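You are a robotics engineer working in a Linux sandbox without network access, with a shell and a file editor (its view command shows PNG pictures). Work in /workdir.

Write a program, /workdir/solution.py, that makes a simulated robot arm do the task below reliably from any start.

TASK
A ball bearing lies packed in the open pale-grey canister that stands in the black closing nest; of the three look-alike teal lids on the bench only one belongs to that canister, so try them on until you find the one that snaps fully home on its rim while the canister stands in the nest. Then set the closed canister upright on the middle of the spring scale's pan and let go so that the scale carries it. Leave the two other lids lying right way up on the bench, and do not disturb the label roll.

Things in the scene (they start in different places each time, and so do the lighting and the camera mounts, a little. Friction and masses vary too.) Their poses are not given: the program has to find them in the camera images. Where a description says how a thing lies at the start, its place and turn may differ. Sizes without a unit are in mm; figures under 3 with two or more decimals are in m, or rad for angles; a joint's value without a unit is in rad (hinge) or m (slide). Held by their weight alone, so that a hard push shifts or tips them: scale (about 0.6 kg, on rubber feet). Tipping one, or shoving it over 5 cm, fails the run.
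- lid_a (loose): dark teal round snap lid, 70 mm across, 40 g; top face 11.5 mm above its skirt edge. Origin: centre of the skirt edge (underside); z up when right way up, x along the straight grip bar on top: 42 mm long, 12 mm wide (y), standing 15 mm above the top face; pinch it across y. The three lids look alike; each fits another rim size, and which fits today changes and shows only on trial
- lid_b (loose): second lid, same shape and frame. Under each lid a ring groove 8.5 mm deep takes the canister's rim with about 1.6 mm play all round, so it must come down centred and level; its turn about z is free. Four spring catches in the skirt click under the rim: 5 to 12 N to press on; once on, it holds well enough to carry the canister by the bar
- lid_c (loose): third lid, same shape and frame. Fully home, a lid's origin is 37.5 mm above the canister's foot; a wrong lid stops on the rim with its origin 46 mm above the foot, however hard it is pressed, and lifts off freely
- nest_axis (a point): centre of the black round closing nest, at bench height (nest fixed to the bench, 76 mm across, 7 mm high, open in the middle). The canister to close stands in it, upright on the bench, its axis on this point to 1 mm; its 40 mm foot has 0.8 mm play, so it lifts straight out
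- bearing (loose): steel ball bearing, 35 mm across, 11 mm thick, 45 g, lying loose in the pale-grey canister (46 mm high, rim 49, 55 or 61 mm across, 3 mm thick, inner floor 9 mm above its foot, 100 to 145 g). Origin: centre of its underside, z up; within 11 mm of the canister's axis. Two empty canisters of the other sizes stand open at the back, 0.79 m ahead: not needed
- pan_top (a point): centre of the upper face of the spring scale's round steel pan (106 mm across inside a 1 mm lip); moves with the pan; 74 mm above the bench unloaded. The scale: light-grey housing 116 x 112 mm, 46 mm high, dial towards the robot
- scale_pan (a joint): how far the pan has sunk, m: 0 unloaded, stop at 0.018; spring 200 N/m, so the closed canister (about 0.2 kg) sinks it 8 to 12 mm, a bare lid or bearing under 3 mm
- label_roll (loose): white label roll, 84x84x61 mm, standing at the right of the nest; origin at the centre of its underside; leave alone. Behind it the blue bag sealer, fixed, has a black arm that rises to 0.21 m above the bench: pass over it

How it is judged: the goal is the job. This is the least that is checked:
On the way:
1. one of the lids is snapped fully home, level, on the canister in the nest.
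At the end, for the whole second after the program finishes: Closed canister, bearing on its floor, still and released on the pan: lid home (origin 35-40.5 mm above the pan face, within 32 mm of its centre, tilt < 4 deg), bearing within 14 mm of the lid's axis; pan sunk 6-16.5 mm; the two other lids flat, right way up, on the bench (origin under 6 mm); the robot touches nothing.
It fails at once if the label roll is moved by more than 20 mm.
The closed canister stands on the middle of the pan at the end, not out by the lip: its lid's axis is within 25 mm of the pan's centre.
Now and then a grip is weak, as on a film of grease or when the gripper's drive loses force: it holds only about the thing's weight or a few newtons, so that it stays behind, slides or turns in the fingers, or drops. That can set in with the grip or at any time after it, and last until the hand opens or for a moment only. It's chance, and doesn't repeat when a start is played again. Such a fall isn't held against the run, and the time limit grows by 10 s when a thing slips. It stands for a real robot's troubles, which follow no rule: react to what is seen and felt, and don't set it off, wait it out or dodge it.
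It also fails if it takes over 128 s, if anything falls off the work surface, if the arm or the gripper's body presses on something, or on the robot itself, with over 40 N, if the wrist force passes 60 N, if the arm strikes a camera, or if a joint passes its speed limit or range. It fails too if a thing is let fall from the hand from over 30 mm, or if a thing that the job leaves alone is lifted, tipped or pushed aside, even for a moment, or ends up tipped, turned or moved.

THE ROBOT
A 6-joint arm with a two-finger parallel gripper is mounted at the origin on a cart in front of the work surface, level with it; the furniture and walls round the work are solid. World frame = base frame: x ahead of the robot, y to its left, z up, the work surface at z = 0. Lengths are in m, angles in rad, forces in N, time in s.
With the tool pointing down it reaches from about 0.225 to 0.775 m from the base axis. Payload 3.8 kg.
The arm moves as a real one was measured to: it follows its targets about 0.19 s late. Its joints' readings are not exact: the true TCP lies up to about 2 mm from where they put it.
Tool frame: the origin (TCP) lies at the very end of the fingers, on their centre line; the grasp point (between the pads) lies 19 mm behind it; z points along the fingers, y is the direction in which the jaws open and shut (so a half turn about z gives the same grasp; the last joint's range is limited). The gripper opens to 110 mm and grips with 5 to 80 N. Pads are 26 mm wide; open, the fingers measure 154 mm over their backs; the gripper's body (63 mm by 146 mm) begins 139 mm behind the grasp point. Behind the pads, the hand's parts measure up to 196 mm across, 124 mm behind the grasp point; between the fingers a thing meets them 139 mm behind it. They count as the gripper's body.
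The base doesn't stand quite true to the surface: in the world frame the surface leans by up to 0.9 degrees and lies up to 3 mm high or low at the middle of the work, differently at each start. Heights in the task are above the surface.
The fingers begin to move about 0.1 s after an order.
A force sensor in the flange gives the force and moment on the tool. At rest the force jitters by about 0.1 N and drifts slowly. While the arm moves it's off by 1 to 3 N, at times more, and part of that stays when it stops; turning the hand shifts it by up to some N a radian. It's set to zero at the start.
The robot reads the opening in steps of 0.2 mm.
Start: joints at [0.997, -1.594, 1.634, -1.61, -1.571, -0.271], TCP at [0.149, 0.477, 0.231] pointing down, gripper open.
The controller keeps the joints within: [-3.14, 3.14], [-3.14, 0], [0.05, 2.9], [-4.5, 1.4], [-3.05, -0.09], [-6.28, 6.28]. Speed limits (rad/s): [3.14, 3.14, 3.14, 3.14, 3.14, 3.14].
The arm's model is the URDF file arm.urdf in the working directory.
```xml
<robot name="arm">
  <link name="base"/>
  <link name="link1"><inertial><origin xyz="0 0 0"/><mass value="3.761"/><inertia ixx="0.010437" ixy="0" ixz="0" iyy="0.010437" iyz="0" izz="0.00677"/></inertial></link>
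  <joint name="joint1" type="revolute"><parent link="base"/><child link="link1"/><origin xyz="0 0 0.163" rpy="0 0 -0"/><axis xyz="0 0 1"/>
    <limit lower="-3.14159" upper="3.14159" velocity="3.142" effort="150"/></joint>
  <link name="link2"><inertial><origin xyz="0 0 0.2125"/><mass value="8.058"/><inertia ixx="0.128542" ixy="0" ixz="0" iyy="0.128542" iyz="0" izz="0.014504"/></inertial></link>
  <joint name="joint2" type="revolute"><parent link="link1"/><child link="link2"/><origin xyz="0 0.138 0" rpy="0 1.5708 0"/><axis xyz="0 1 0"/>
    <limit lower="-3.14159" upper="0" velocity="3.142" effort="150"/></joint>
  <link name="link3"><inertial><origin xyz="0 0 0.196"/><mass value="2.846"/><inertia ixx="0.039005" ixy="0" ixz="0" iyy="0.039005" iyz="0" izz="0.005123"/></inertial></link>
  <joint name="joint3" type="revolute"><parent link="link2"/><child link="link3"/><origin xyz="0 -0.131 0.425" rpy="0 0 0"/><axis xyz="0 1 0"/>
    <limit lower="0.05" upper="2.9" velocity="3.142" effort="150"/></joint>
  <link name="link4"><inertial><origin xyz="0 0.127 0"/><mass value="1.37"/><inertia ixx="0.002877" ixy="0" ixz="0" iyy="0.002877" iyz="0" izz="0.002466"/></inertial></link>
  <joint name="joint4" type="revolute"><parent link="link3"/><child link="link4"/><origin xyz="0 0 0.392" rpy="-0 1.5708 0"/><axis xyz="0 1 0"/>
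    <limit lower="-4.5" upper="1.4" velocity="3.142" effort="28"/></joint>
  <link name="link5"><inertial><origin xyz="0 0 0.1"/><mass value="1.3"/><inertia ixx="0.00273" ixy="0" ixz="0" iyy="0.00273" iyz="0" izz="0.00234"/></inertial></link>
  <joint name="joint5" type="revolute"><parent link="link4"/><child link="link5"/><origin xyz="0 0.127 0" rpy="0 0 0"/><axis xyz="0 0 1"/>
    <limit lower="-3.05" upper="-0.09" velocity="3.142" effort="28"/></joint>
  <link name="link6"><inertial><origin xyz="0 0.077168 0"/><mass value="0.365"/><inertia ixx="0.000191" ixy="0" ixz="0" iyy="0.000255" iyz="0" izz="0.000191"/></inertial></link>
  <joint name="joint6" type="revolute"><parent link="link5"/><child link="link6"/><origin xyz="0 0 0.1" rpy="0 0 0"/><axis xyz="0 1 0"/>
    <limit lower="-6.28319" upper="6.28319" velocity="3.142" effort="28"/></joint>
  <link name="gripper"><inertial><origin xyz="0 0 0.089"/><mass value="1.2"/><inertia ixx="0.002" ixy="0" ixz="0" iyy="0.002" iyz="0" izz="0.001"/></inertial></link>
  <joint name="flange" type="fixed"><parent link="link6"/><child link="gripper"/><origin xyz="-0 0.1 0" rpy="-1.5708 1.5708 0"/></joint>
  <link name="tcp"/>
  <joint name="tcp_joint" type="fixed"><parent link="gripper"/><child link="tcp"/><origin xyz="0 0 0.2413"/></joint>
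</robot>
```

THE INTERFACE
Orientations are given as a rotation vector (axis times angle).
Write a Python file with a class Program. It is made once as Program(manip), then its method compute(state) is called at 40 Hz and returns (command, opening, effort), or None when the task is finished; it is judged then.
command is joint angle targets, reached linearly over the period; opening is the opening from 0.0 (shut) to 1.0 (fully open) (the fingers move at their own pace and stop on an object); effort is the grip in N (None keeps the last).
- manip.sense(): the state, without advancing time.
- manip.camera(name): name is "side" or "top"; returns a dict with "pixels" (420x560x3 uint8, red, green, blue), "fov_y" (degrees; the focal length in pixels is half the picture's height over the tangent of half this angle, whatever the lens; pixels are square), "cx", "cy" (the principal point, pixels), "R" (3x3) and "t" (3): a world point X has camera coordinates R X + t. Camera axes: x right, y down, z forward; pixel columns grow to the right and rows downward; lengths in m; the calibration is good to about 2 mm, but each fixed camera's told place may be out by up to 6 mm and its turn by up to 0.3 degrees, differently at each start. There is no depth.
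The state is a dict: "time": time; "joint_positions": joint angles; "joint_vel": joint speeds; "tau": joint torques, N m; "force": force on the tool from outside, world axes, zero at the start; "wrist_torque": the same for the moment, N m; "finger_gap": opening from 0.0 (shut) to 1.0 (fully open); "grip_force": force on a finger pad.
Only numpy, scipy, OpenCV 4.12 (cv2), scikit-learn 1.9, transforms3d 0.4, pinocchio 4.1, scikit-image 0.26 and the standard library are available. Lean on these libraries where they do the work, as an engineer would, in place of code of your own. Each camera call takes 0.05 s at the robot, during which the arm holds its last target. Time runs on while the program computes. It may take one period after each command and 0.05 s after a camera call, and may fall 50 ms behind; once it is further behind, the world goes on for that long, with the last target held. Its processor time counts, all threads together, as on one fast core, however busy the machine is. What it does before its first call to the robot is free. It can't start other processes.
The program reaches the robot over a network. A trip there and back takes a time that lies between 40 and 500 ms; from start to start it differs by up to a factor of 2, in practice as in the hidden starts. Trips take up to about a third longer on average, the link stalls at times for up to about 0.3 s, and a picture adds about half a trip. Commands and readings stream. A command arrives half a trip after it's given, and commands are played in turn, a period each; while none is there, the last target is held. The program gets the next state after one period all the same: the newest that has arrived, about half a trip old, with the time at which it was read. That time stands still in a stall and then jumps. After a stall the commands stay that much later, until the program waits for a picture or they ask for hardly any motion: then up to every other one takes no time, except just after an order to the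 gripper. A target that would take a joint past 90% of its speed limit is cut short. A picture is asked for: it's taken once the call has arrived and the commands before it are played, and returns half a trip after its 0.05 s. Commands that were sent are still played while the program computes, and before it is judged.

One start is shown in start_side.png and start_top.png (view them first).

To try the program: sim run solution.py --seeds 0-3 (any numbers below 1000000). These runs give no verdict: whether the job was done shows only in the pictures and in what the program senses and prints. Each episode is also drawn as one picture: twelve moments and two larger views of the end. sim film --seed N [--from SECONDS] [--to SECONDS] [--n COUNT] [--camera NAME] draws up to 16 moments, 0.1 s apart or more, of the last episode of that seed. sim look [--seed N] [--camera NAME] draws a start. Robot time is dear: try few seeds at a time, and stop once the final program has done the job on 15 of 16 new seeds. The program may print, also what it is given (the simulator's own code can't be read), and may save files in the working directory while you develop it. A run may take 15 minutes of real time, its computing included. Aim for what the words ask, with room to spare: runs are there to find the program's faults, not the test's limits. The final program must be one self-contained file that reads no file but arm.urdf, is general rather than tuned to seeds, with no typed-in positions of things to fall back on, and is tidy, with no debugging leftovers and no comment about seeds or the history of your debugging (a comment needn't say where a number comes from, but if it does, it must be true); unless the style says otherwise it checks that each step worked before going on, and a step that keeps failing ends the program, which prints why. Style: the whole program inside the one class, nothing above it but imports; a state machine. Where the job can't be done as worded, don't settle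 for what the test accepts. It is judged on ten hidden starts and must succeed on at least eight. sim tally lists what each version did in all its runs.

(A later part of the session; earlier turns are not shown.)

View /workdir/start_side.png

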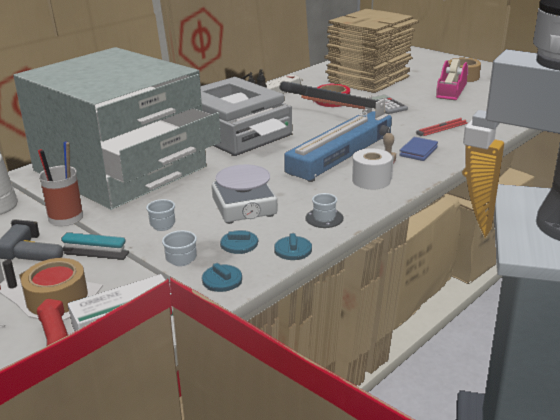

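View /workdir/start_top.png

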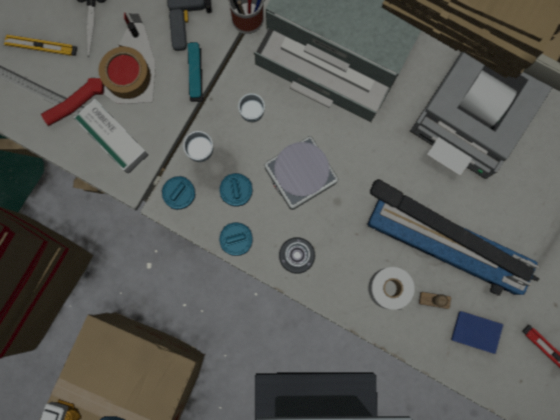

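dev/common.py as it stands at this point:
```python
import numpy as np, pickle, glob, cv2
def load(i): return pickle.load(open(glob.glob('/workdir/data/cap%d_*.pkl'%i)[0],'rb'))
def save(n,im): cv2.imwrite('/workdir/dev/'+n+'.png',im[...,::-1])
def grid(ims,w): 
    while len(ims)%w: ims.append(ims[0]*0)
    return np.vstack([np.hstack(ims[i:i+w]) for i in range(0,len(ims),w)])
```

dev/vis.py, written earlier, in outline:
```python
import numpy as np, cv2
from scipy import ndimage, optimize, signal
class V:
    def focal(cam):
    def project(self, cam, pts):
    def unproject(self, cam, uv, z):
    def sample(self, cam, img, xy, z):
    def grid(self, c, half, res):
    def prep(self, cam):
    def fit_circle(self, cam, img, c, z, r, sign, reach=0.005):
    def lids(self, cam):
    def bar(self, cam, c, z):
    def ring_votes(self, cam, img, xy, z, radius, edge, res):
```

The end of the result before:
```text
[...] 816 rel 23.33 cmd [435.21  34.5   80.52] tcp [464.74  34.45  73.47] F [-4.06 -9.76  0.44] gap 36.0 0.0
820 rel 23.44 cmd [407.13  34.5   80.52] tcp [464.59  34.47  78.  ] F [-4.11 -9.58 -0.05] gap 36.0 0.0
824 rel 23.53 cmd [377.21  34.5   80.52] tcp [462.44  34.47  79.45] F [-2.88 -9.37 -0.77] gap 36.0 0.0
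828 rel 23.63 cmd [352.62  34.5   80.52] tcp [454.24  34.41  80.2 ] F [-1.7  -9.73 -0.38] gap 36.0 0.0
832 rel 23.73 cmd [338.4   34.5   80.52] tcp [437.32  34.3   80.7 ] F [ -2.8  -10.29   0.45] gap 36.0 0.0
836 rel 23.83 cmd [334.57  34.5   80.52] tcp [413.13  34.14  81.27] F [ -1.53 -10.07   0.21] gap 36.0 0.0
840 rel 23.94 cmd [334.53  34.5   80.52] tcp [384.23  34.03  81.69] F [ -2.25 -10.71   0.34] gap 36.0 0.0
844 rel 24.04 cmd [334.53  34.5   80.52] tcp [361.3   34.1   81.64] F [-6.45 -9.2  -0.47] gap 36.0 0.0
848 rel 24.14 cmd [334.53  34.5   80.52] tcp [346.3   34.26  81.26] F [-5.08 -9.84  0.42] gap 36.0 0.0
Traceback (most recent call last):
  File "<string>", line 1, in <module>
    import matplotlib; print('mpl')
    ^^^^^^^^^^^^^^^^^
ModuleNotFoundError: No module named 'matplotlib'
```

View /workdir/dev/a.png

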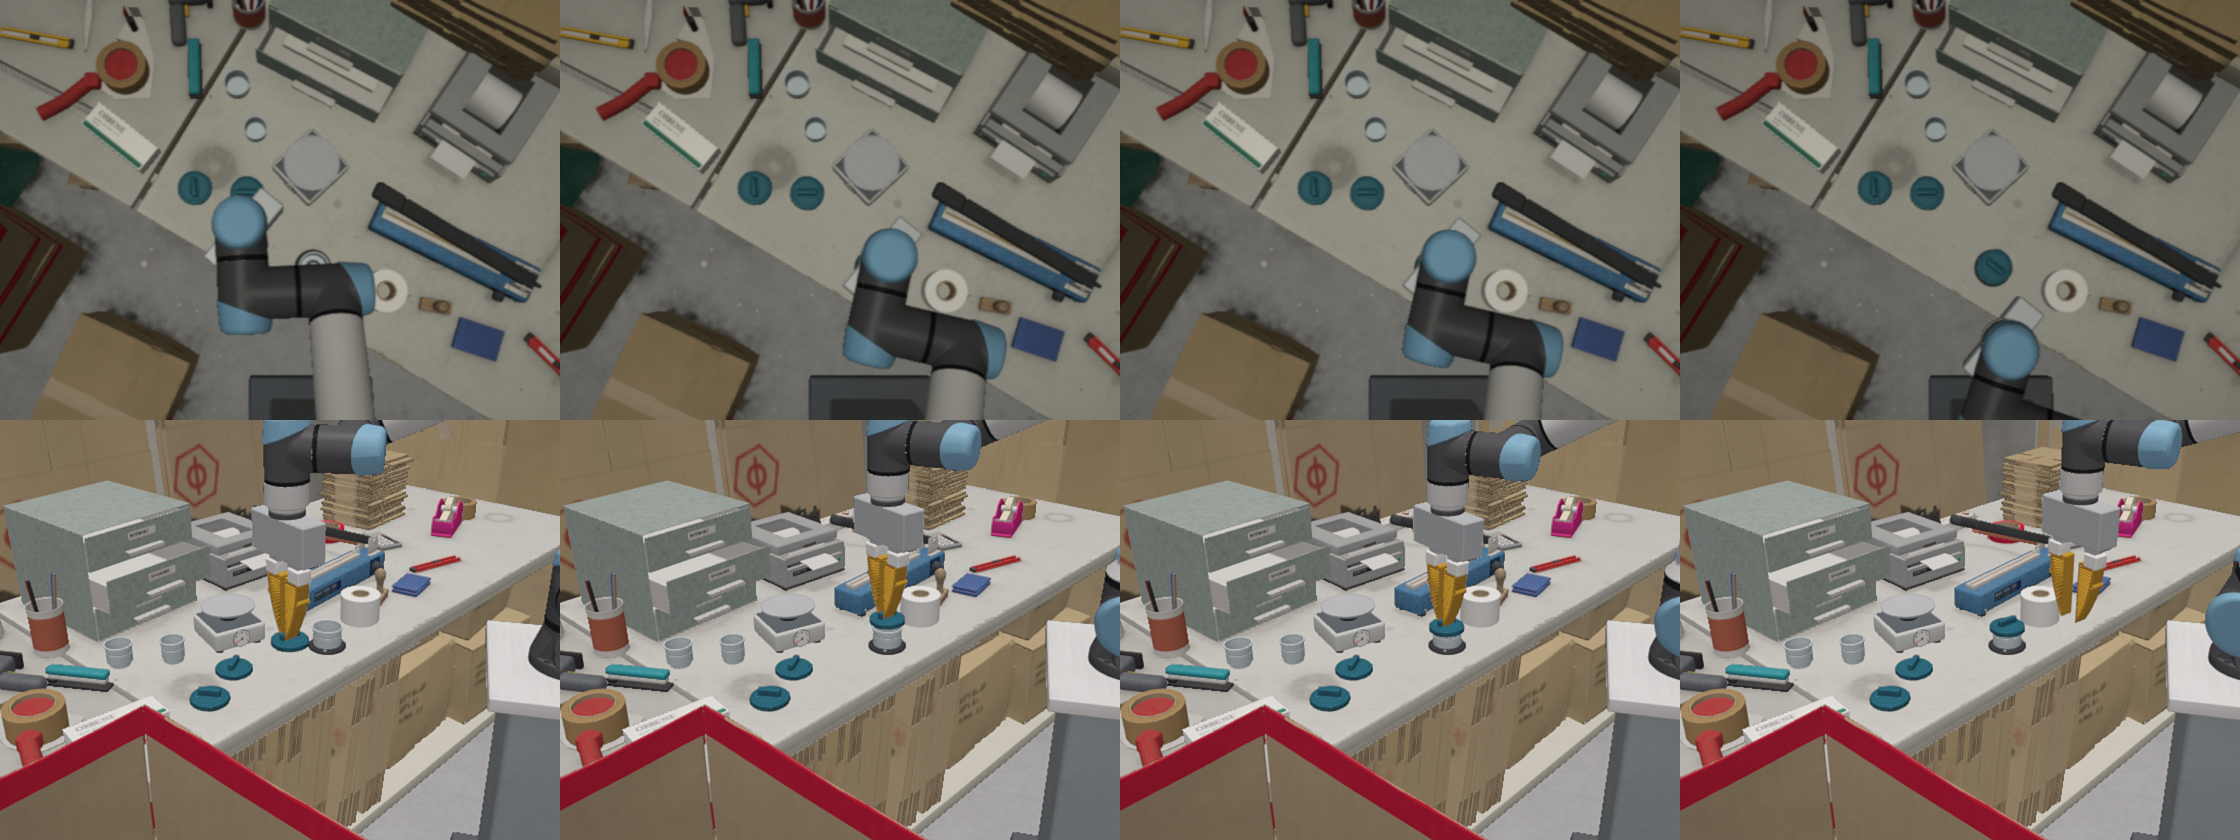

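```bash
cd /workdir/dev; cp ../data/exp.pkl ../data/exp1.pkl; cat > t2.py <<'E'
from common import *
from vis import *
v=V(); d=load(0)
for z in np.arange(.12,.24,.02): print(z, v.unproject(d['top0'],(376,189),z), v.unproject(d['side0'],(272,100),z))
log,pics=pickle.load(open('../data/exp1.pkl','rb'))
z=lambda im,s:cv2.resize(im,None,fx=s,fy=s,interpolation=cv2.INTER_CUBIC)
a=z(pics[4][3]['pixels'][60:260,250:450],4); b=z(pics[3][3]['pixels'][60:260,250:450],4); c=z(np.clip(pics[4][2]['pixels'][235:300,280:345]*1.6,0,255).astype('u1'),800/65)
save('a',np.hstack([a,b,c]))
c0=v.prep(pics[0][2]); c=v.prep(pics[4][2])
n=v.fit_circle(c0,c0['grey'],np.array([.4645,.0345]),.0035,.038,1); print(n)
for zz in (.043,.047,.049): print(v.fit_circle(c,c['teal'],n[0],zz,.035,-1))
E
python3 t2.py
```

View /workdir/dev/a.png

```text
0.12 [ 0.60877783 -0.07948598] [ 0.66953303 -0.33859439]
0.13999999999999999 [ 0.60570909 -0.07645138] [ 0.65398906 -0.28101137]
0.15999999999999998 [ 0.60264034 -0.07341679] [ 0.63844508 -0.22342836]
0.17999999999999997 [ 0.5995716  -0.07038219] [ 0.6229011  -0.16584535]
0.19999999999999996 [ 0.59650286 -0.06734759] [ 0.60735712 -0.10826233]
0.21999999999999995 [ 0.59343411 -0.06431299] [ 0.59181314 -0.05067932]
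(array([0.4645293 , 0.03449808]), np.float64(0.03796235438207289), np.float64(1.0), np.float64(0.00022728481876790391))
(array([0.46478129, 0.0345613 ]), np.float64(0.03456551484497334), np.float64(0.9666666666666667), np.float64(0.00045790614195665114))
(array([0.46463242, 0.03478551]), np.float64(0.034475687583052306), np.float64(0.9777777777777777), np.float64(0.0004606005608389035))
(array([0.46456533, 0.03488311]), np.float64(0.03440596535676086), np.float64(0.9777777777777777), np.float64(0.00046211064684383853))
```

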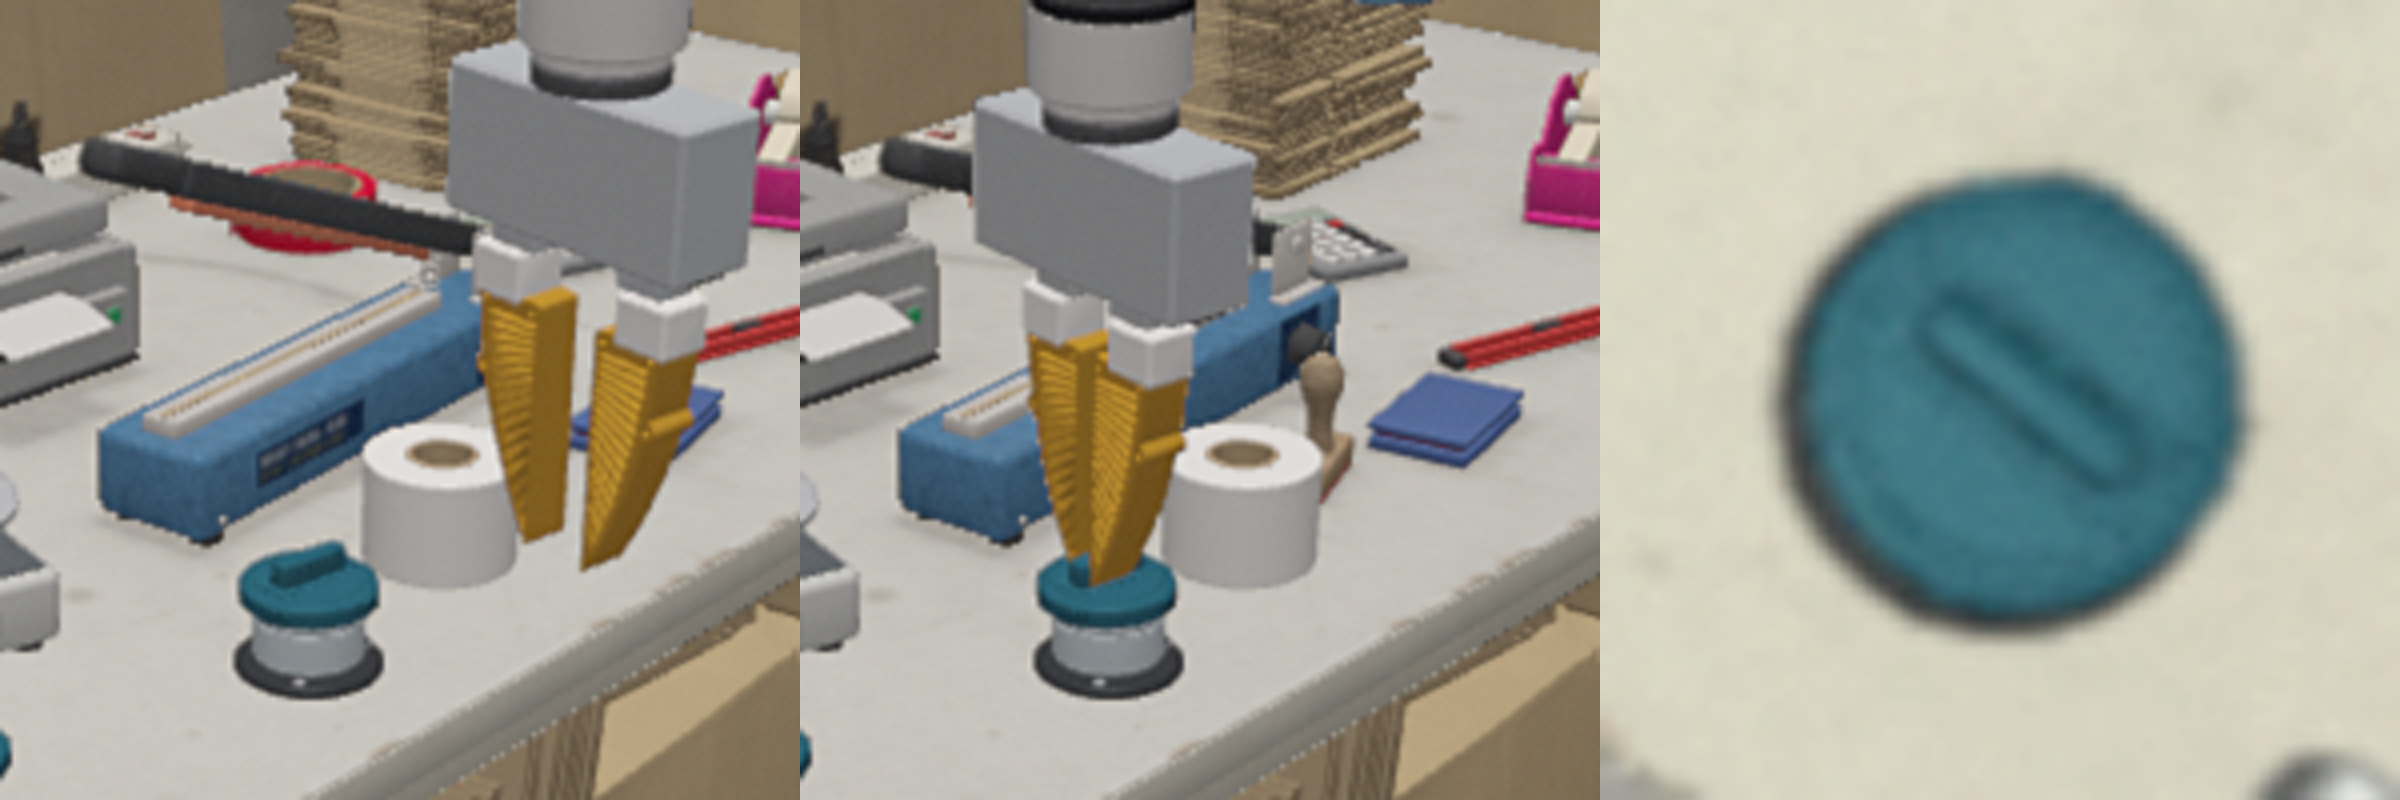

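```bash
cd /workdir/dev; cat > e2_.py <<'E'
class Program(Base):
    def run(s):
        x,y,a=0.50924,0.16218,0.8865; n=np.array([0.46453,0.0345])
        s.op=.036; s.ef=15
        yield from s.move([x,y,.1,a],2.8)
        yield from s.move([x,y,.0166,a],1.0); yield from s.wait(.2)
        s.op=0; s.tag='close'
        yield from s.wait(.6)
        yield from s.move([x,y,.08,a],.7)
        yield from s.move([*n,.08,a],1.0)
        for d in [(1.5,0),(2.2,0),(3,0),(-1.5,0),(-2.2,0),(-3,0),(0,2.2),(0,-2.2),(0,3),(0,-3)]:
            s.tag='m'; c=n+np.array(d)*1e-3
            yield from s.move([*c,.0630,a],.4); yield from s.wait(.1)
            f0=s.st['force'].copy()
            yield from s.move([*c,.0595,a],.4); yield from s.wait(.8)
            print(d,(s.tcp*1e3-[*c*1e3,0]).round(2),(s.st['force']-[-4.3,-10,0]).round(1),s.st['finger_gap']*110)
            yield from s.move([*c,.0635,a],.3)
E
cat vis.py mot.py e2_.py > e2.py; cd ..; sim run dev/e2.py --seeds 0
```

```text
seed 0: ran (27.39 s)
  peaks (forces smoothed over 0.04 s; joint_speed as a share of its limit): {'wrist_N': 22.17, 'joint_speed': 0.8}
  printed:
    [ 0.14908636  0.4772498   0.23109345 -1.87359233]
    (1.5, 0) [7.000e-02 2.000e-02 5.961e+01] [0.1 0.2 1.8] 10.187692307692307
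    (2.2, 0) [ 4.200e-01 -2.000e-02  6.013e+01] [-2.7  0.9 11.5] 10.187692307692307
    (3, 0) [ 0.85 -0.1  60.65] [-3.8  1.1 19.3] 10.187692307692307
    (-1.5, 0) [9.000e-02 4.000e-02 5.956e+01] [0.1 0.1 0.5] 9.95076923076923
    (-2.2, 0) [9.000e-02 3.000e-02 5.956e+01] [ 0.7 -0.1  0.4] 9.95076923076923
    (-3, 0) [2.000e-01 1.000e-02 5.963e+01] [ 1.1 -0.1  0.6] 9.95076923076923
    (0, 2.2) [-5.000e-02 -3.000e-02  5.949e+01] [-0.3 -0.6  0.1] 9.95076923076923
    (0, -2.2) [ 0.82 -0.14 60.67] [-4.7  1.2 20.6] 10.187692307692307
    (0, 3) [-2.000e-02 -9.000e-02  5.951e+01] [ 0.  -1.   0.1] 9.95076923076923
    (0, -3) [ 0.87 -0.18 60.73] [-5.   0.6 21.6] 10.187692307692307
seed 0 drawn, picture: /workdir/pics/film_14_0.png
1 run
```

```bash
cd /workdir; cat > solution.py <<'E'
import cv2
import numpy as np
import pinocchio as pin
from scipy import ndimage, optimize, signal


class Program:
    """Tries the lids on the canister in the nest, then sets the closed canister on the scale.

    A state machine: each state is a generator that yields once per control period and returns
    the name of the next state.

        find -> choose -> pick -> try_on   -> look -> choose
                               -> put_back -> choose
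                               -> weigh    -> look -> choose -> done
        a lost grip -> recover -> look

    The cameras' calibration is too coarse for the lid's groove, so after every press the hand
    lets go and the lid is measured against the canister in the same pictures. A lid is only
    called wrong once it has been pressed while centred. Places are kept as the top camera sees
    them; the shift from there to the arm's frame and the bench's plane are learnt on the way.
    """

    PERIOD = 0.025
    FULL_OPENING = 0.110

    # Sizes of the things, m. A lid's height is that of its skirt edge.
    LID_RADIUS, LID_FACE, BAR_MIDDLE = 0.035, 0.0115, 0.019
    RIM_HEIGHT, HOME_HEIGHT, RIM_SIZES, RIM_WALL = 0.046, 0.0375, (0.049, 0.055, 0.061), 0.003
    NEST_RADIUS, NEST_HEIGHT = 0.038, 0.007
    PAN_RADIUS, PAN_HEIGHT, PAN_SINK = 0.054, 0.074, 0.010
    SEALER_HEIGHT = 0.21

    # Handling.
    GRIP = 15.0             # N; light, so that a lid slides in the pads before a knock gets hard
    TIP_GAP = 0.0015        # finger tips above the lid's face while the bar is held
    HOLD = LID_FACE + TIP_GAP
    WIDE, NARROW = 0.048, 0.034     # openings before and after the camera's shift is known
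    BAR_GAP = (0.006, 0.016)        # openings that mean the bar is between the pads
    TOUCH_FORCE, PRESS_FORCE = 3.0, 16.0
    CREEP_SPEED = 0.005
    CREEP_LEAD = 0.002      # the target never leads the reported TCP by more: bounds the force
    CLEARANCE = 0.018       # under a carried thing
    LOW, HIGH = 0.10, 0.24  # travel heights of the empty hand: over the scale, over the sealer
    PARK_RADIUS = 0.32      # from the base axis; there the arm hides nothing from the cameras
    REACH = 0.775

    # Checks.
    CENTRED = 0.0013        # lid on the canister
    HOME_TOLERANCE = 0.003
    PAN_TOLERANCE = 0.012
    MAX_TRIES = 4

    class GripLost(Exception):
        """The bar is no longer between the pads."""

    class Failure(Exception):
        """The job cannot go on; the message says why."""

    class Estimate:
        """A small vector learnt from linear measurements (Kalman filter)."""

        def __init__(self, sigmas):
            self.mean, self.cov = np.zeros(len(sigmas)), np.diag(np.square(sigmas))

        def update(self, row, value, sigma):
            gain = self.cov @ row / (row @ self.cov @ row + sigma ** 2)
            self.mean = self.mean + gain * (value - row @ self.mean)
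            self.cov = self.cov - np.outer(gain, row @ self.cov)

    class Lid:
        """What is known about one lid."""

        def __init__(self, name, xy, yaw):
            self.name, self.spot = name, xy         # spot: where it lay at the start
            self.xy, self.yaw, self.height = xy, yaw, 0.0
            self.verdict = None     # None, "wrong" or "home"
            self.released = None    # hand pose when it was let go, while it still lies there
            self.placing = None     # what the last press tells about the camera's shift
            self.dropped = False
            self.tries = {}

    def __init__(self, manip):
        self.manip = manip
        self.model = pin.buildModelFromUrdf("arm.urdf")
        self.data = self.model.createData()
        self.tcp_frame = self.model.getFrameId("tcp")
        self.machine = self.run()
        self.state = self.tcp = self.q = None
        self.pose = None        # commanded x, y, z and yaw of the downward tool
        self.opening = self.FULL_OPENING
        self.holding = False
        self.lift_forces = []
        self.lids, self.lid = [], None
        self.nest = self.canister = self.pan = self.sealer = self.side_offset = None
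        self.nest_yaw = self.grasp = None
        self.shift = self.Estimate([0.005, 0.005])          # top camera's frame to the arm's
        self.bench = self.Estimate([0.0025, 0.008, 0.008])  # height at the nest, two slopes

    def compute(self, state):
        self.state = state
        tool = self.forward(state["joint_positions"])
        self.tcp = tool.translation
        self.lift_forces = self.lift_forces[-5:] + [state["force"][2]]
        if self.q is None:
            self.q = np.array(state["joint_positions"], float)
            self.pose = np.append(self.tcp, np.arctan2(tool.rotation[1, 0], tool.rotation[0, 0]))
        if next(self.machine, "finished") == "finished":
            return None
        self.q = self.inverse(self.pose)
        return self.q, self.opening / self.FULL_OPENING, self.GRIP

    # ------------------------------------------------------------------ states

    def run(self):
        states = {"find": self.find, "choose": self.choose, "pick": self.pick,
                  "try_on": self.try_on, "put_back": self.put_back, "weigh": self.weigh,
                  "look": self.look, "recover": self.recover}
        name = "find"
        while name != "done":
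            try:
                name = yield from states[name]()
            except self.GripLost:
                name = "recover"
            except self.Failure as reason:
                self.say(f"giving up in '{name}': {reason}")
                return
        self.say("done: the closed canister stands on the scale")

    def find(self):
        """Locate everything from the start pose."""
        for _ in range(self.MAX_TRIES):
            top, side = self.picture("top"), self.picture("side")
            discs = self.find_lids(top)
            self.nest, self.pan = self.find_nest(top), self.find_pan(top, side)
            if len(discs) == 3 and self.nest is not None and self.pan is not None:
                break
            yield from self.wait(0.2)
        else:
            raise self.Failure(f"saw {len(discs)} lids, nest at {self.nest}, pan at {self.pan}")
        self.canister = self.find_rim(top)
        self.sealer = self.find_sealer(top)
        self.side_offset = self.fit_front_edge(side, self.nest, self.NEST_RADIUS, 0.0, 0.02, 0.02)
        self.nest_yaw = self.facing_sealer(self.nest, self.pose[3])
        for number, disc in enumerate(discs, 1):
            xy, yaw = self.fit_lid(top, disc, 0.0)
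            self.lids.append(self.Lid(f"lid {number}", xy, yaw))
        # A lid that must be turned far on its way to the nest tells most about the shift.
        self.lids.sort(key=lambda lid: -abs(np.sin(lid.yaw - self.nest_yaw)))
        return "choose"

    def choose(self):
        """Decide which lid needs the hand next."""
        yield from ()
        closed = [lid for lid in self.lids if lid.verdict == "home"]
        on_nest = [lid for lid in self.lids if lid.verdict != "home" and self.on_nest(lid)]
        astray = [lid for lid in self.lids if lid.verdict != "home" and lid.dropped]
        untried = [lid for lid in self.lids if lid.verdict is None and not closed]
        unweighed = [lid for lid in closed if not self.weighed(lid)]
        queue = on_nest + astray + untried + unweighed
        if queue:
            self.lid = queue[0]
            return "pick"
        if closed:
            return "done"
        self.say("no lid went home; trying them again")
        for lid in self.lids:
            lid.verdict = None
        return "choose"

    def pick(self):
        """Pinch the lid's bar with the finger tips just above its face."""
        lid = self.lid
        self.count(lid, "pick", 3 * self.MAX_TRIES)
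        bench, margin = self.bench_at(lid.xy)
        z = bench + lid.height + self.HOLD
        if lid.released is not None and abs(lid.released[2] - z) < 0.004:
            xy, z, yaw = lid.released[:2], lid.released[2], lid.released[3]
            yield from self.travel(xy, yaw)
            yield from self.move(z=z)
        else:
            xy, yaw = lid.xy + self.shift.mean, self.nearest_turn(lid.yaw, self.nest_yaw)
            self.opening = self.WIDE if np.trace(self.shift.cov) > 0.004 ** 2 else self.NARROW
            yield from self.travel(xy, yaw)
            margin += 0.010 if lid.dropped else 0.002 if lid.height else 0.0
            face = yield from self.feel(z - self.TIP_GAP, margin, self.TOUCH_FORCE, 0.02)
            if face is None:
                self.say(f"{lid.name} is not where it was seen")
                return "recover"
            if not lid.dropped and not lid.height:
                self.learn_bench(lid.xy, face - self.LID_FACE, 0.0005)
            yield from self.move(z=face + self.TIP_GAP)
        lid.released = None
        self.grasp = (lid.xy - self.pose[:2], self.direction(yaw))
        yield from self.wait(0.15)
        self.opening = 0.0
        yield from self.wait_for(lambda: self.gap() < self.BAR_GAP[1], 1.5)
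        yield from self.wait(0.15)
        self.holding = True
        yield from self.tick()
        if lid.verdict == "home":
            return "weigh"
        closed = any(other.verdict == "home" for other in self.lids)
        return "put_back" if lid.verdict or closed else "try_on"

    def try_on(self):
        """Centre the held lid over the canister, press it down and let go."""
        lid = self.lid
        presses = self.count(lid, "press", 2 * self.MAX_TRIES)
        bench, margin = self.bench_at(self.nest)
        rim = bench + self.RIM_HEIGHT + self.HOLD
        bar = self.direction(self.nest_yaw)
        xy = self.canister + self.shift.mean - self.slack() * bar
        if self.on_nest(lid):
            yield from self.move(z=max(self.pose[2], rim) + margin + 0.002)
            yield from self.move(xy=xy, yaw=self.nest_yaw)
        else:
            yield from self.carry(xy, rim + self.CLEARANCE, self.nest_yaw)
        lid.xy, lid.height, lid.dropped = self.canister, self.RIM_HEIGHT, False
        force = self.PRESS_FORCE + 3.0 * min(presses - 1, 2)
        seat = yield from self.feel(rim, margin, force, 0.016)
        if seat is None:
            raise self.Failure("the lid met no canister in the nest")
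        yield from self.move(z=seat)
        yield from self.release()
        offered, picked_bar = self.grasp
        lid.placing = (xy + (offered @ picked_bar) * bar, picked_bar)
        return "look"

    def put_back(self):
        """Lay the held lid where it was found."""
        lid = self.lid
        self.count(lid, "put back", self.MAX_TRIES)
        bench, margin = self.bench_at(lid.spot)
        xy = lid.spot + self.shift.mean - self.slack() * self.direction(self.nest_yaw)
        above_rim = self.bench_at(self.nest)[0] + self.RIM_HEIGHT + self.HOLD + self.CLEARANCE
        yield from self.carry(xy, above_rim, self.nest_yaw)
        lid.xy, lid.yaw, lid.height, lid.dropped = lid.spot, self.nest_yaw, 0.0, False
        seat = yield from self.feel(bench + self.HOLD, margin, self.TOUCH_FORCE, 0.01)
        if seat is None:
            raise self.Failure(f"{lid.name} met no bench")
        yield from self.move(z=seat)
        yield from self.release()
        return "choose"

    def weigh(self):
        """Carry the closed canister to the pan, lower it until the spring bears it, let go."""
        lid = self.lid
        self.count(lid, "weigh", self.MAX_TRIES)
        yaw = self.facing_sealer(self.pan, self.pose[3])
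        xy = self.pan + self.shift.mean - self.slack() * self.direction(yaw)
        touch = self.bench_at(self.pan)[0] + self.PAN_HEIGHT + self.HOME_HEIGHT + self.HOLD
        yield from self.carry(xy, touch + self.CLEARANCE, yaw)
        lid.xy, lid.dropped = self.pan, False
        yield from self.move(z=touch)
        yield from self.move(z=touch - self.PAN_SINK, seconds=0.8)
        yield from self.wait(0.2)
        yield from self.release()
        return "look"

    def look(self):
        """Draw back, find the lids again and judge the one just handled."""
        park = self.nest * self.PARK_RADIUS / np.linalg.norm(self.nest)
        yield from self.travel(park, self.nest_yaw)
        for _ in range(self.MAX_TRIES):
            yield from self.wait(0.15)
            top = self.picture("top")
            side = self.picture("side")
            seen = self.match_lids(top)
            if self.lid in seen:
                break
        else:
            raise self.Failure(f"{self.lid.name} is not to be seen lying right way up")
        for lid, disc in seen.items():
            self.measure(lid, disc, top, side)
        lid, placing = self.lid, self.lid.placing
        lid.placing = None
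        if self.on_nest(lid) and lid.verdict != "wrong":
            self.judge(lid, placing)
        else:
            self.say(f"{lid.name} is {1e3 * np.linalg.norm(lid.xy - self.pan):.0f} mm from the "
                     f"pan's centre, {1e3 * lid.height:.1f} mm up")
        return "choose"

    def recover(self):
        """Open the hand and have the lid looked for."""
        self.say(f"no hold on {self.lid.name}")
        self.count(self.lid, "hold", self.MAX_TRIES)
        self.holding = False
        self.lid.dropped, self.lid.released = True, None
        yield from self.move(z=self.pose[2] + 0.02)
        self.opening = self.NARROW
        return "look"

    # ------------------------------------------------------------------ bookkeeping

    def say(self, text):
        print(f"{self.state['time']:6.1f} s  {text}")

    def count(self, lid, step, limit):
        """Number this attempt at a step, and end the job when there have been too many."""
        lid.tries[step] = lid.tries.get(step, 0) + 1
        if lid.tries[step] > limit:
            raise self.Failure(f"'{step}' keeps failing for {lid.name}")
        return lid.tries[step]

    def judge(self, lid, placing):
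        """Tell from the measured lid on the canister whether it is home, wrong or undecided."""
        miss = np.linalg.norm(lid.xy - self.canister)
        home = abs(lid.height - self.HOME_HEIGHT) < self.HOME_TOLERANCE
        on_rim = abs(lid.height - self.RIM_HEIGHT) < self.HOME_TOLERANCE
        if placing is not None:
            aimed, picked_bar = placing
            bar, jaws = self.direction(self.nest_yaw), self.direction(self.nest_yaw + np.pi / 2)
            self.shift.cov += 0.0005 ** 2 * np.eye(2)
            self.shift.update(picked_bar - bar, (lid.xy - aimed) @ bar, 0.001)
            self.shift.update(-jaws, (lid.xy - aimed) @ jaws, 0.0002)
            seat = lid.released[2] - self.HOLD - (self.HOME_HEIGHT if home else self.RIM_HEIGHT)
            bench, margin = self.bench_at(self.nest)
            if (home or on_rim) and abs(seat - bench) < margin:
                self.learn_bench(self.nest, seat, 0.0007)
            if home and miss < 0.004:
                lid.verdict = "home"
            elif on_rim and miss < self.CENTRED:
                lid.verdict = "wrong"
        self.say(f"{lid.name} is {1e3 * miss:.1f} mm off centre, {1e3 * lid.height:.1f} mm up: "
                 f"{lid.verdict or 'to be pressed again'}")

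    def on_nest(self, lid):
        return np.linalg.norm(lid.xy - self.nest) < 0.03

    def weighed(self, lid):
        height = self.PAN_HEIGHT - self.PAN_SINK + self.HOME_HEIGHT
        return (np.linalg.norm(lid.xy - self.pan) < self.PAN_TOLERANCE
                and abs(lid.height - height) < 0.008)

    def slack(self):
        """How far along its bar the held lid's centre is from the TCP."""
        offered, bar = self.grasp
        return (offered + self.shift.mean) @ bar

    def bench_at(self, xy):
        """The bench's height in the arm's frame, and a safe margin on it."""
        row = np.append(1.0, xy - self.nest)
        return row @ self.bench.mean, 0.001 + 2.2 * np.sqrt(row @ self.bench.cov @ row)

    def learn_bench(self, xy, height, sigma):
        self.bench.update(np.append(1.0, xy - self.nest), height, sigma)

    def facing_sealer(self, xy, near):
        """The yaw at which the hand turns its thin side to the sealer's arm."""
        towards = self.sealer - xy
        return self.nearest_turn(np.arctan2(towards[1], towards[0]), near)

    @staticmethod
    def nearest_turn(yaw, near):
        return near + (yaw - near + np.pi / 2) % np.pi - np.pi / 2

    @staticmethod
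    def direction(angle):
        return np.stack([np.cos(angle), np.sin(angle)], -1)

    # ------------------------------------------------------------------ motion

    def forward(self, q):
        pin.framesForwardKinematics(self.model, self.data, np.asarray(q, float))
        return self.data.oMf[self.tcp_frame].copy()

    def inverse(self, pose):
        goal = pin.SE3(pin.rpy.rpyToMatrix(np.pi, 0.0, pose[3]), pose[:3].copy())
        q = self.q.copy()
        for _ in range(10):
            error = pin.log6(self.forward(q).actInv(goal)).vector
            if np.linalg.norm(error) < 1e-6:
                break
            jacobian = pin.computeFrameJacobian(self.model, self.data, q, self.tcp_frame)
            q += np.linalg.solve(jacobian, error)
        return q

    def gap(self):
        return self.state["finger_gap"] * self.FULL_OPENING

    def tick(self):
        """Spend one period, and watch the grip."""
        yield
        if self.holding and not self.BAR_GAP[0] < self.gap() < self.BAR_GAP[1]:
            raise self.GripLost

    def wait(self, seconds):
        for _ in range(round(seconds / self.PERIOD)):
            yield from self.tick()

    def wait_for(self, condition, seconds):
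        for _ in range(round(seconds / self.PERIOD)):
            if condition():
                return True
            yield from self.tick()
        return False

    def move(self, xy=None, z=None, yaw=None, bulge=(0.0, 0.0), seconds=None):
        """A minimum-jerk move of the given coordinates, bowed sideways by bulge at half way."""
        start, goal = self.pose.copy(), self.pose.copy()
        for index, value in ((slice(2), xy), (2, z), (3, yaw)):
            if value is not None:
                goal[index] = value
        if np.linalg.norm(goal[:2]) > self.REACH:
            raise self.Failure(f"{np.round(goal[:2], 3)} is out of reach")
        if seconds is None:
            length = np.linalg.norm((goal - start)[:3]) + np.linalg.norm(bulge)
            acceleration = 0.7 if self.holding else 1.2
            seconds = max(np.sqrt(5.8 * length / acceleration), length / 0.25,
                          abs(goal[3] - start[3]) / 0.9, 0.1)
        for u in np.linspace(0, 1, int(seconds / self.PERIOD) + 2)[1:]:
            s = u ** 3 * (10 - 15 * u + 6 * u * u)
            self.pose = start + s * (goal - start)
            self.pose[:2] += 4 * s * (1 - s) * np.asarray(bulge)
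            yield from self.tick()

    def travel(self, xy, yaw):
        """Take the empty hand to above xy; high, if the way may lead past the sealer's arm."""
        near_scale = min(np.linalg.norm(end - self.pan) for end in (xy, self.pose[:2])) < 0.1
        z = self.HIGH if near_scale else self.LOW
        if self.pose[2] < z:
            yield from self.move(z=z)
        yield from self.move(xy=xy, z=z, yaw=yaw)

    def carry(self, xy, z, yaw):
        """Lift the held thing to z and take it to xy, bowing the way round scale and sealer."""
        yield from self.move(z=max(z, self.pose[2] + 0.005))
        start = self.pose[:2].copy()
        keep_out = [(self.sealer, 0.085)]
        if z < self.PAN_HEIGHT + self.HOLD + self.CLEARANCE:
            keep_out.append((self.pan, 0.125))
        s = np.linspace(0, 1, 21)[:, None]
        aside = self.direction(np.arctan2(*(xy - start)[::-1]) + np.pi / 2)

        def cost(bulge):
            path = start + s * (xy - start) + 4 * s * (1 - s) * bulge
            cuts = [np.maximum(r - np.linalg.norm(path - c, axis=1), 0).mean() for c, r in keep_out]
            return sum(cuts) + 0.05 * np.linalg.norm(bulge)

        bulge = min((aside * b for b in np.linspace(-0.05, 0.05, 21)), key=cost)
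        yield from self.move(xy=xy, yaw=yaw, bulge=bulge)

    def feel(self, expected, margin, force, depth):
        """Go down to margin above the expected contact, then creep until force is felt.

        Returns the TCP's height at which the contact carries no load, or None if there is none
        within depth below the expected one.
        """
        free = np.mean(self.lift_forces)
        start = expected + margin
        yield from self.move(z=start)
        yield from self.wait_for(lambda: abs(self.tcp[2] - start) < 0.001, 1.5)
        zero = min(np.mean(self.lift_forces[-3:]), free + 4.0)
        for _ in range(round(15.0 / self.PERIOD)):
            if min(self.lift_forces[-2:]) - zero > force:
                return self.tcp[2] + 0.0005
            if self.pose[2] < expected - depth:
                break
            lowest = max(self.pose[2] - self.CREEP_SPEED * self.PERIOD,
                         self.tcp[2] - self.CREEP_LEAD)
            self.pose[2] = min(self.pose[2], lowest)
            yield from self.tick()
        return None

    def release(self):
        yield from self.wait(0.25)
        self.holding = False
        self.opening = self.NARROW
        self.lid.released = self.pose.copy()
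        if not (yield from self.wait_for(lambda: self.gap() > self.BAR_GAP[1], 2.0)):
            raise self.Failure("the hand does not open")

    # ------------------------------------------------------------------ vision

    def picture(self, name):
        """A camera's picture, with colours scaled so that the bench is white."""
        cam = dict(self.manip.camera(name))
        pixels = cam["pixels"].astype(np.float32)
        rows, cols = pixels.shape[:2]
        middle = pixels[rows // 4:3 * rows // 4:2, cols // 4:3 * cols // 4:2].reshape(-1, 3)
        light = middle.sum(1)
        low, high = np.percentile(light, [60, 90])
        rgb = pixels / np.median(middle[(light >= low) & (light <= high)], 0)
        cam.update(rgb=rgb, grey=rgb.mean(2), red=rgb[..., 0].copy(),
                   teal=rgb[..., 1] - rgb[..., 0], R=np.asarray(cam["R"]),
                   focal=rows / 2 / np.tan(np.radians(cam["fov_y"]) / 2),
                   centre=np.array([cam["cx"], cam["cy"]]))
        cam["eye"] = -cam["R"].T @ cam["t"]
        return cam

    @staticmethod
    def sample(cam, channel, xy, z):
        """A channel's values at a two-dimensional array of world points."""
        z = np.broadcast_to(z, xy.shape[:-1])[..., None]
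        points = np.concatenate([xy, z], -1) @ cam["R"].T + cam["t"]
        uv = (points[..., :2] / points[..., 2:] * cam["focal"] + cam["centre"]).astype(np.float32)
        return cv2.remap(cam[channel], uv, None, cv2.INTER_CUBIC, borderMode=cv2.BORDER_REPLICATE)

    @staticmethod
    def along_ray(cam, xy, z, new_z):
        """The point at height new_z that the camera sees in the same place as (xy, z)."""
        eye = cam["eye"]
        return eye[:2] + (xy - eye[:2]) * (eye[2] - new_z) / (eye[2] - z)

    @staticmethod
    def grid(centre, half, step):
        axis = np.arange(-half, half + step / 2, step)
        return np.stack(np.meshgrid(axis, axis, indexing="ij"), -1) + centre

    def work_grid(self, top):
        """A 2 mm grid on the bench round the top camera's line of sight."""
        sight = top["R"][2]
        return self.grid(top["eye"][:2] - sight[:2] * top["eye"][2] / sight[2], 0.32, 0.002)

    def ring_score(self, cam, channel, xy, z, radius, faint, sign=0):
        """For each grid point, the share of a circle round it that follows an edge.

        sign: +1 for edges that rise outwards, -1 for falling ones, 0 for either.
        faint: the slope per grid step at which an edge counts half.
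        """
        plan = np.atleast_3d(self.sample(cam, channel, xy, z))
        gx, gy = (ndimage.gaussian_filter(plan, (0.8, 0.8, 0), order=order)
                  for order in ((1, 0, 0), (0, 1, 0)))
        step = xy[1, 0, 0] - xy[0, 0, 0]
        spokes = self.grid(0.0, step * (int(radius / step) + 3), step) @ [1, 1j]
        ring = np.exp(-0.5 * ((abs(spokes) - radius) / (0.6 * step)) ** 2)
        power = 1 if sign else 2
        edges = ((gx + 1j * gy) ** power).sum(-1) * (sign or 1)
        kernel = ring / ring.sum() * np.exp(-1j * power * np.angle(spokes))
        score = signal.fftconvolve(edges / (abs(edges) + faint ** power), kernel[::-1, ::-1], "same")
        return np.where(np.linalg.norm(xy, axis=-1) < self.REACH + 0.02, score.real, 0.0)

    def fit_circle(self, cam, channel, centre, z, radius, sign, reach=0.005, ridge=False):
        """Fit a level circle to an edge or a bright ridge: centre, radius, mean strength."""
        spokes = self.direction(np.linspace(0, 2 * np.pi, 90, endpoint=False))
        radii = radius + np.arange(-reach - 0.002, reach + 0.002, 0.0001)
        design = np.c_[spokes, np.ones(len(spokes))]
        for _ in range(2):
            profiles = self.sample(cam, channel, centre + spokes[:, None] * radii[:, None], z)
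            response = sign * ndimage.gaussian_filter1d(profiles, 7, axis=1, order=1 + ridge)
            response = response[:, 20:-20]
            found = radii[20:-20][response.argmax(1)]
            fit = optimize.least_squares(lambda p: design @ p - found, [0, 0, np.median(found)],
                                         jac=lambda p: design.copy(), loss="cauchy",
                                         f_scale=0.0005, x_scale=0.001)
            centre = centre + fit.x[:2]
        return centre, fit.x[2], np.mean(response.max(1) * (abs(fit.fun) < 0.0007))

    def fit_front_edge(self, side, xy, radius, z, across, up):
        """Find a dark disc's lower front edge near (xy, z): its sideways and upward offset."""
        bearing = np.arctan2(*(side["eye"][:2] - xy)[::-1])
        spokes = self.direction(bearing + np.linspace(-1.3, 1.3, 21))
        offsets = np.stack(np.meshgrid(np.arange(-across, across, 0.001),
                                       np.arange(-up, up, 0.0005)), -1).reshape(-1, 2)
        centres = xy + offsets[:, None, :1] * self.direction(bearing + np.pi / 2)
        inside, outside = (self.sample(side, "red", centres + (radius + d) * spokes,
                                       z + offsets[:, 1:] - d) for d in (-0.0012, 0.0012))
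        return offsets[((outside - inside) / (outside + inside + 0.2)).mean(1).argmax()]

    def find_lids(self, top):
        """The teal discs in the top picture, as points at the height of a lying lid's face."""
        xy = self.work_grid(top)
        score = self.ring_score(top, "teal", xy, self.LID_FACE, self.LID_RADIUS, 0.015, -1)
        peaks = np.argwhere((score == ndimage.maximum_filter(score, 15)) & (score > 0.45))
        return [xy[tuple(peak)] for peak in sorted(peaks, key=lambda p: -score[tuple(p)])[:3]]

    def fit_lid(self, top, disc, height):
        """Centre and bar direction of the lid seen as disc, given its height."""
        edge = height + 0.8 * self.LID_FACE
        start = self.along_ray(top, disc, self.LID_FACE, edge)
        centre = self.fit_circle(top, "teal", start, edge, self.LID_RADIUS, -1)[0]
        xy = self.grid(centre, 0.028, 0.001)
        patch = self.sample(top, "grey", xy, height + self.BAR_MIDDLE)
        gx, gy = (ndimage.gaussian_filter(patch, 1.0, order=order) for order in ((1, 0), (0, 1)))
        tensor = ((gx + 1j * gy) ** 2)[np.linalg.norm(xy - centre, axis=-1) < 0.019].sum()
        return centre, np.angle(-tensor) / 2

    def find_nest(self, top):
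        xy, z = self.work_grid(top), self.NEST_HEIGHT / 2
        score = self.ring_score(top, "grey", xy, z, self.NEST_RADIUS, 0.03, 1)
        score[ndimage.uniform_filter(self.sample(top, "teal", xy, z), 15) > 0.08] = 0
        if score.max() < 0.5:
            return None
        start = xy.reshape(-1, 2)[score.argmax()]
        return self.fit_circle(top, "grey", start, z, self.NEST_RADIUS, 1, 0.003)[0]

    def find_rim(self, top):
        """The centre of the canister's rim, whichever size it is."""
        fits = [self.fit_circle(top, "grey", self.nest, self.RIM_HEIGHT,
                                (size - self.RIM_WALL) / 2, -1, 0.002, ridge=True)
                for size in self.RIM_SIZES]
        return max(fits, key=lambda fit: fit[2])[0]

    def find_pan(self, top, side):
        """The circle of the pan's size and height that both cameras see."""
        xy = self.work_grid(top)
        above, aside = (self.ring_score(cam, "rgb", xy, self.PAN_HEIGHT, self.PAN_RADIUS, 0.015)
                        for cam in (top, side))
        score = above * ndimage.maximum_filter(aside, 25)
        return xy.reshape(-1, 2)[score.argmax()] if score.max() > 0.2 else None

    def find_sealer(self, top):
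        """The tip of the sealer's arm: of the black above the blue body, the end nearest the pan."""
        xy = self.work_grid(top)
        red, green, blue = np.moveaxis(self.sample(top, "rgb", xy, self.SEALER_HEIGHT), 2, 0)
        body = ndimage.binary_opening((blue > 1.3 * green) & (blue > 1.5 * red), iterations=2)
        black = ndimage.binary_opening((red + green + blue < 1.5) & (blue < 1.25 * red),
                                       iterations=3)
        labels = ndimage.label(black)[0]
        beside = labels[ndimage.binary_dilation(body, iterations=5) & black]
        if not beside.size:
            raise self.Failure("cannot see the bag sealer's arm")
        arm = xy[labels == np.bincount(beside).argmax()]
        return arm[np.linalg.norm(arm - (self.pan + self.nest) / 2, axis=1).argmin()]

    def match_lids(self, top):
        """Pair the discs in the top picture with the known lids; the handled one may have moved."""
        discs = self.find_lids(top)
        if not discs:
            return {}
        cost = np.array([[np.linalg.norm(lid.xy - disc) * (0.1 if lid is self.lid else 1.0)
                          for disc in discs] for lid in self.lids])
        return {self.lids[i]: discs[j] for i, j in zip(*optimize.linear_sum_assignment(cost))}

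    def measure(self, lid, disc, top, side):
        """Update a lid's place from the top picture and its height from the side picture."""
        if lid is not self.lid and np.linalg.norm(lid.xy - disc) < 0.01:
            return
        height = self.HOME_HEIGHT if lid.verdict == "home" else 0.0
        on_pan = self.PAN_HEIGHT - (self.PAN_SINK if lid.verdict == "home" else 0.0)
        if np.linalg.norm(self.along_ray(top, disc, self.LID_FACE, on_pan) - self.pan) < 0.06:
            height += on_pan
        elif np.linalg.norm(disc - self.nest) < 0.03:
            height = (self.RIM_HEIGHT + self.HOME_HEIGHT) / 2
        xy = self.fit_lid(top, disc, height)[0]
        if height:
            height += self.fit_front_edge(side, xy, self.LID_RADIUS, height + self.side_offset[1],
                                          abs(self.side_offset[0]) + 0.005, 0.014)[1]
        xy, lid.yaw = self.fit_lid(top, disc, height)
        if lid.released is not None and np.linalg.norm(xy - lid.xy) > 0.02:
            lid.released = None
        lid.xy, lid.height = xy, height
E
cat > dev/t3.py <<'E'
from common import *
import sys,os,time
sys.path.insert(0,'/workdir'); os.chdir('/workdir')
from solution import Program
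from scipy import ndimage
np.set_printoptions(precision=1,suppress=True,linewidth=200)
class M:
    def __init__(s,d): s.d=d
    def camera(s,n): return s.d[n+'0']
def peaks(sc,n=4,w=15):
    p=sc[(sc==ndimage.maximum_filter(sc,w))]; return np.round(np.sort(p)[::-1][:n],2).tolist()
for i in range(len(glob.glob('data/cap*'))):
    P=Program(M(load(i))); P.pose=np.array([0,0,0,-1.87]); t=time.process_time()
    list(P.find()); t=time.process_time()-t
    top,side=P.picture('top'),P.picture('side'); xy=P.work_grid(top)
    a,b=(P.ring_score(c,'rgb',xy,.074,.054,.015) for c in (top,side))
    print(i,'%.2f'%t,'nest',P.nest*1e3,'rim',(P.canister-P.nest)*1e3,'pan',P.pan*1e3,'seal',P.sealer*1e3,'side',P.side_offset*1e3,'yaw %.2f'%P.nest_yaw)
    print('    lids',peaks(P.ring_score(top,'teal',xy,.0115,.035,.015,-1),5),'pan',peaks(a*ndimage.maximum_filter(b,25),3,25),'h',[(P.fit_front_edge(side,l.xy,.035,P.side_offset[1],.02,.014)*1e3) for l in P.lids])
E
cd dev; python3 t3.py
```

```text
0 1.04 nest [464.5  34.5] rim [-0.3  0.3] pan [669.5  41.5] seal [585.5 -58.5] side [ 4.  -5.5] yaw -0.66
    lids [0.82, 0.81, 0.81, 0.42, 0.35] pan [0.53, 0.12, 0.11] h [array([5. , 1.5]), array([5. , 0.5]), array([5., 1.])]
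1 0.75 nest [536.5  60.1] rim [-0.2 -0.3] pan [669.1 -18.6] seal [591.1 -58.6] side [-4. -7.] yaw -1.14
    lids [0.82, 0.81, 0.81, 0.35, 0.23] pan [0.57, 0.12, 0.11] h [array([-3. ,  3.5]), array([-3.,  2.]), array([-4.,  2.])]
2 0.61 nest [503.6   8.4] rim [-0.8 -0.1] pan [668.3 -23.4] seal [586.3 -63.4] side [0. 2.] yaw -0.71
    lids [0.82, 0.81, 0.81, 0.34, 0.31] pan [0.53, 0.17, 0.15] h [array([-2. ,  0.5]), array([-1.,  1.]), array([-2. ,  2.5])]
3 0.54 nest [490.3  -8. ] rim [0.3 0.3] pan [666.7  17.5] seal [578.7 -52.5] side [-7.   6.5] yaw -0.47
    lids [0.84, 0.84, 0.84, 0.32, 0.22] pan [0.55, 0.15, 0.11] h [array([-5., -2.]), array([-4. , -1.5]), array([-5.,  0.])]
4 0.55 nest [539.4  43.7] rim [ 0.5 -0.4] pan [686.2  59.8] seal [584.2 -50.2] side [-1.   8.5] yaw -1.13
    lids [0.81, 0.8, 0.8, 0.32, 0.22] pan [0.63, 0.16, 0.15] h [array([-1.,  0.]), array([ 0. , -1.5]), array([ 0. , -1.5])]
Traceback (most recent call last):
  File "/workdir/dev/t3.py", line 14, in <module>
    list(P.find()); t=time.process_time()-t
    ~~~~^^^^^^^^^^
  File "/workdir/solution.py", line 142, in find
    self.sealer = self.find_sealer(top)
                  ~~~~~~~~~~~~~~~~^^^^^
  File "/workdir/solution.py", line 614, in find_sealer
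    raise self.Failure("cannot see the bag sealer's arm")
solution.Program.Failure: cannot see the bag sealer's arm
```

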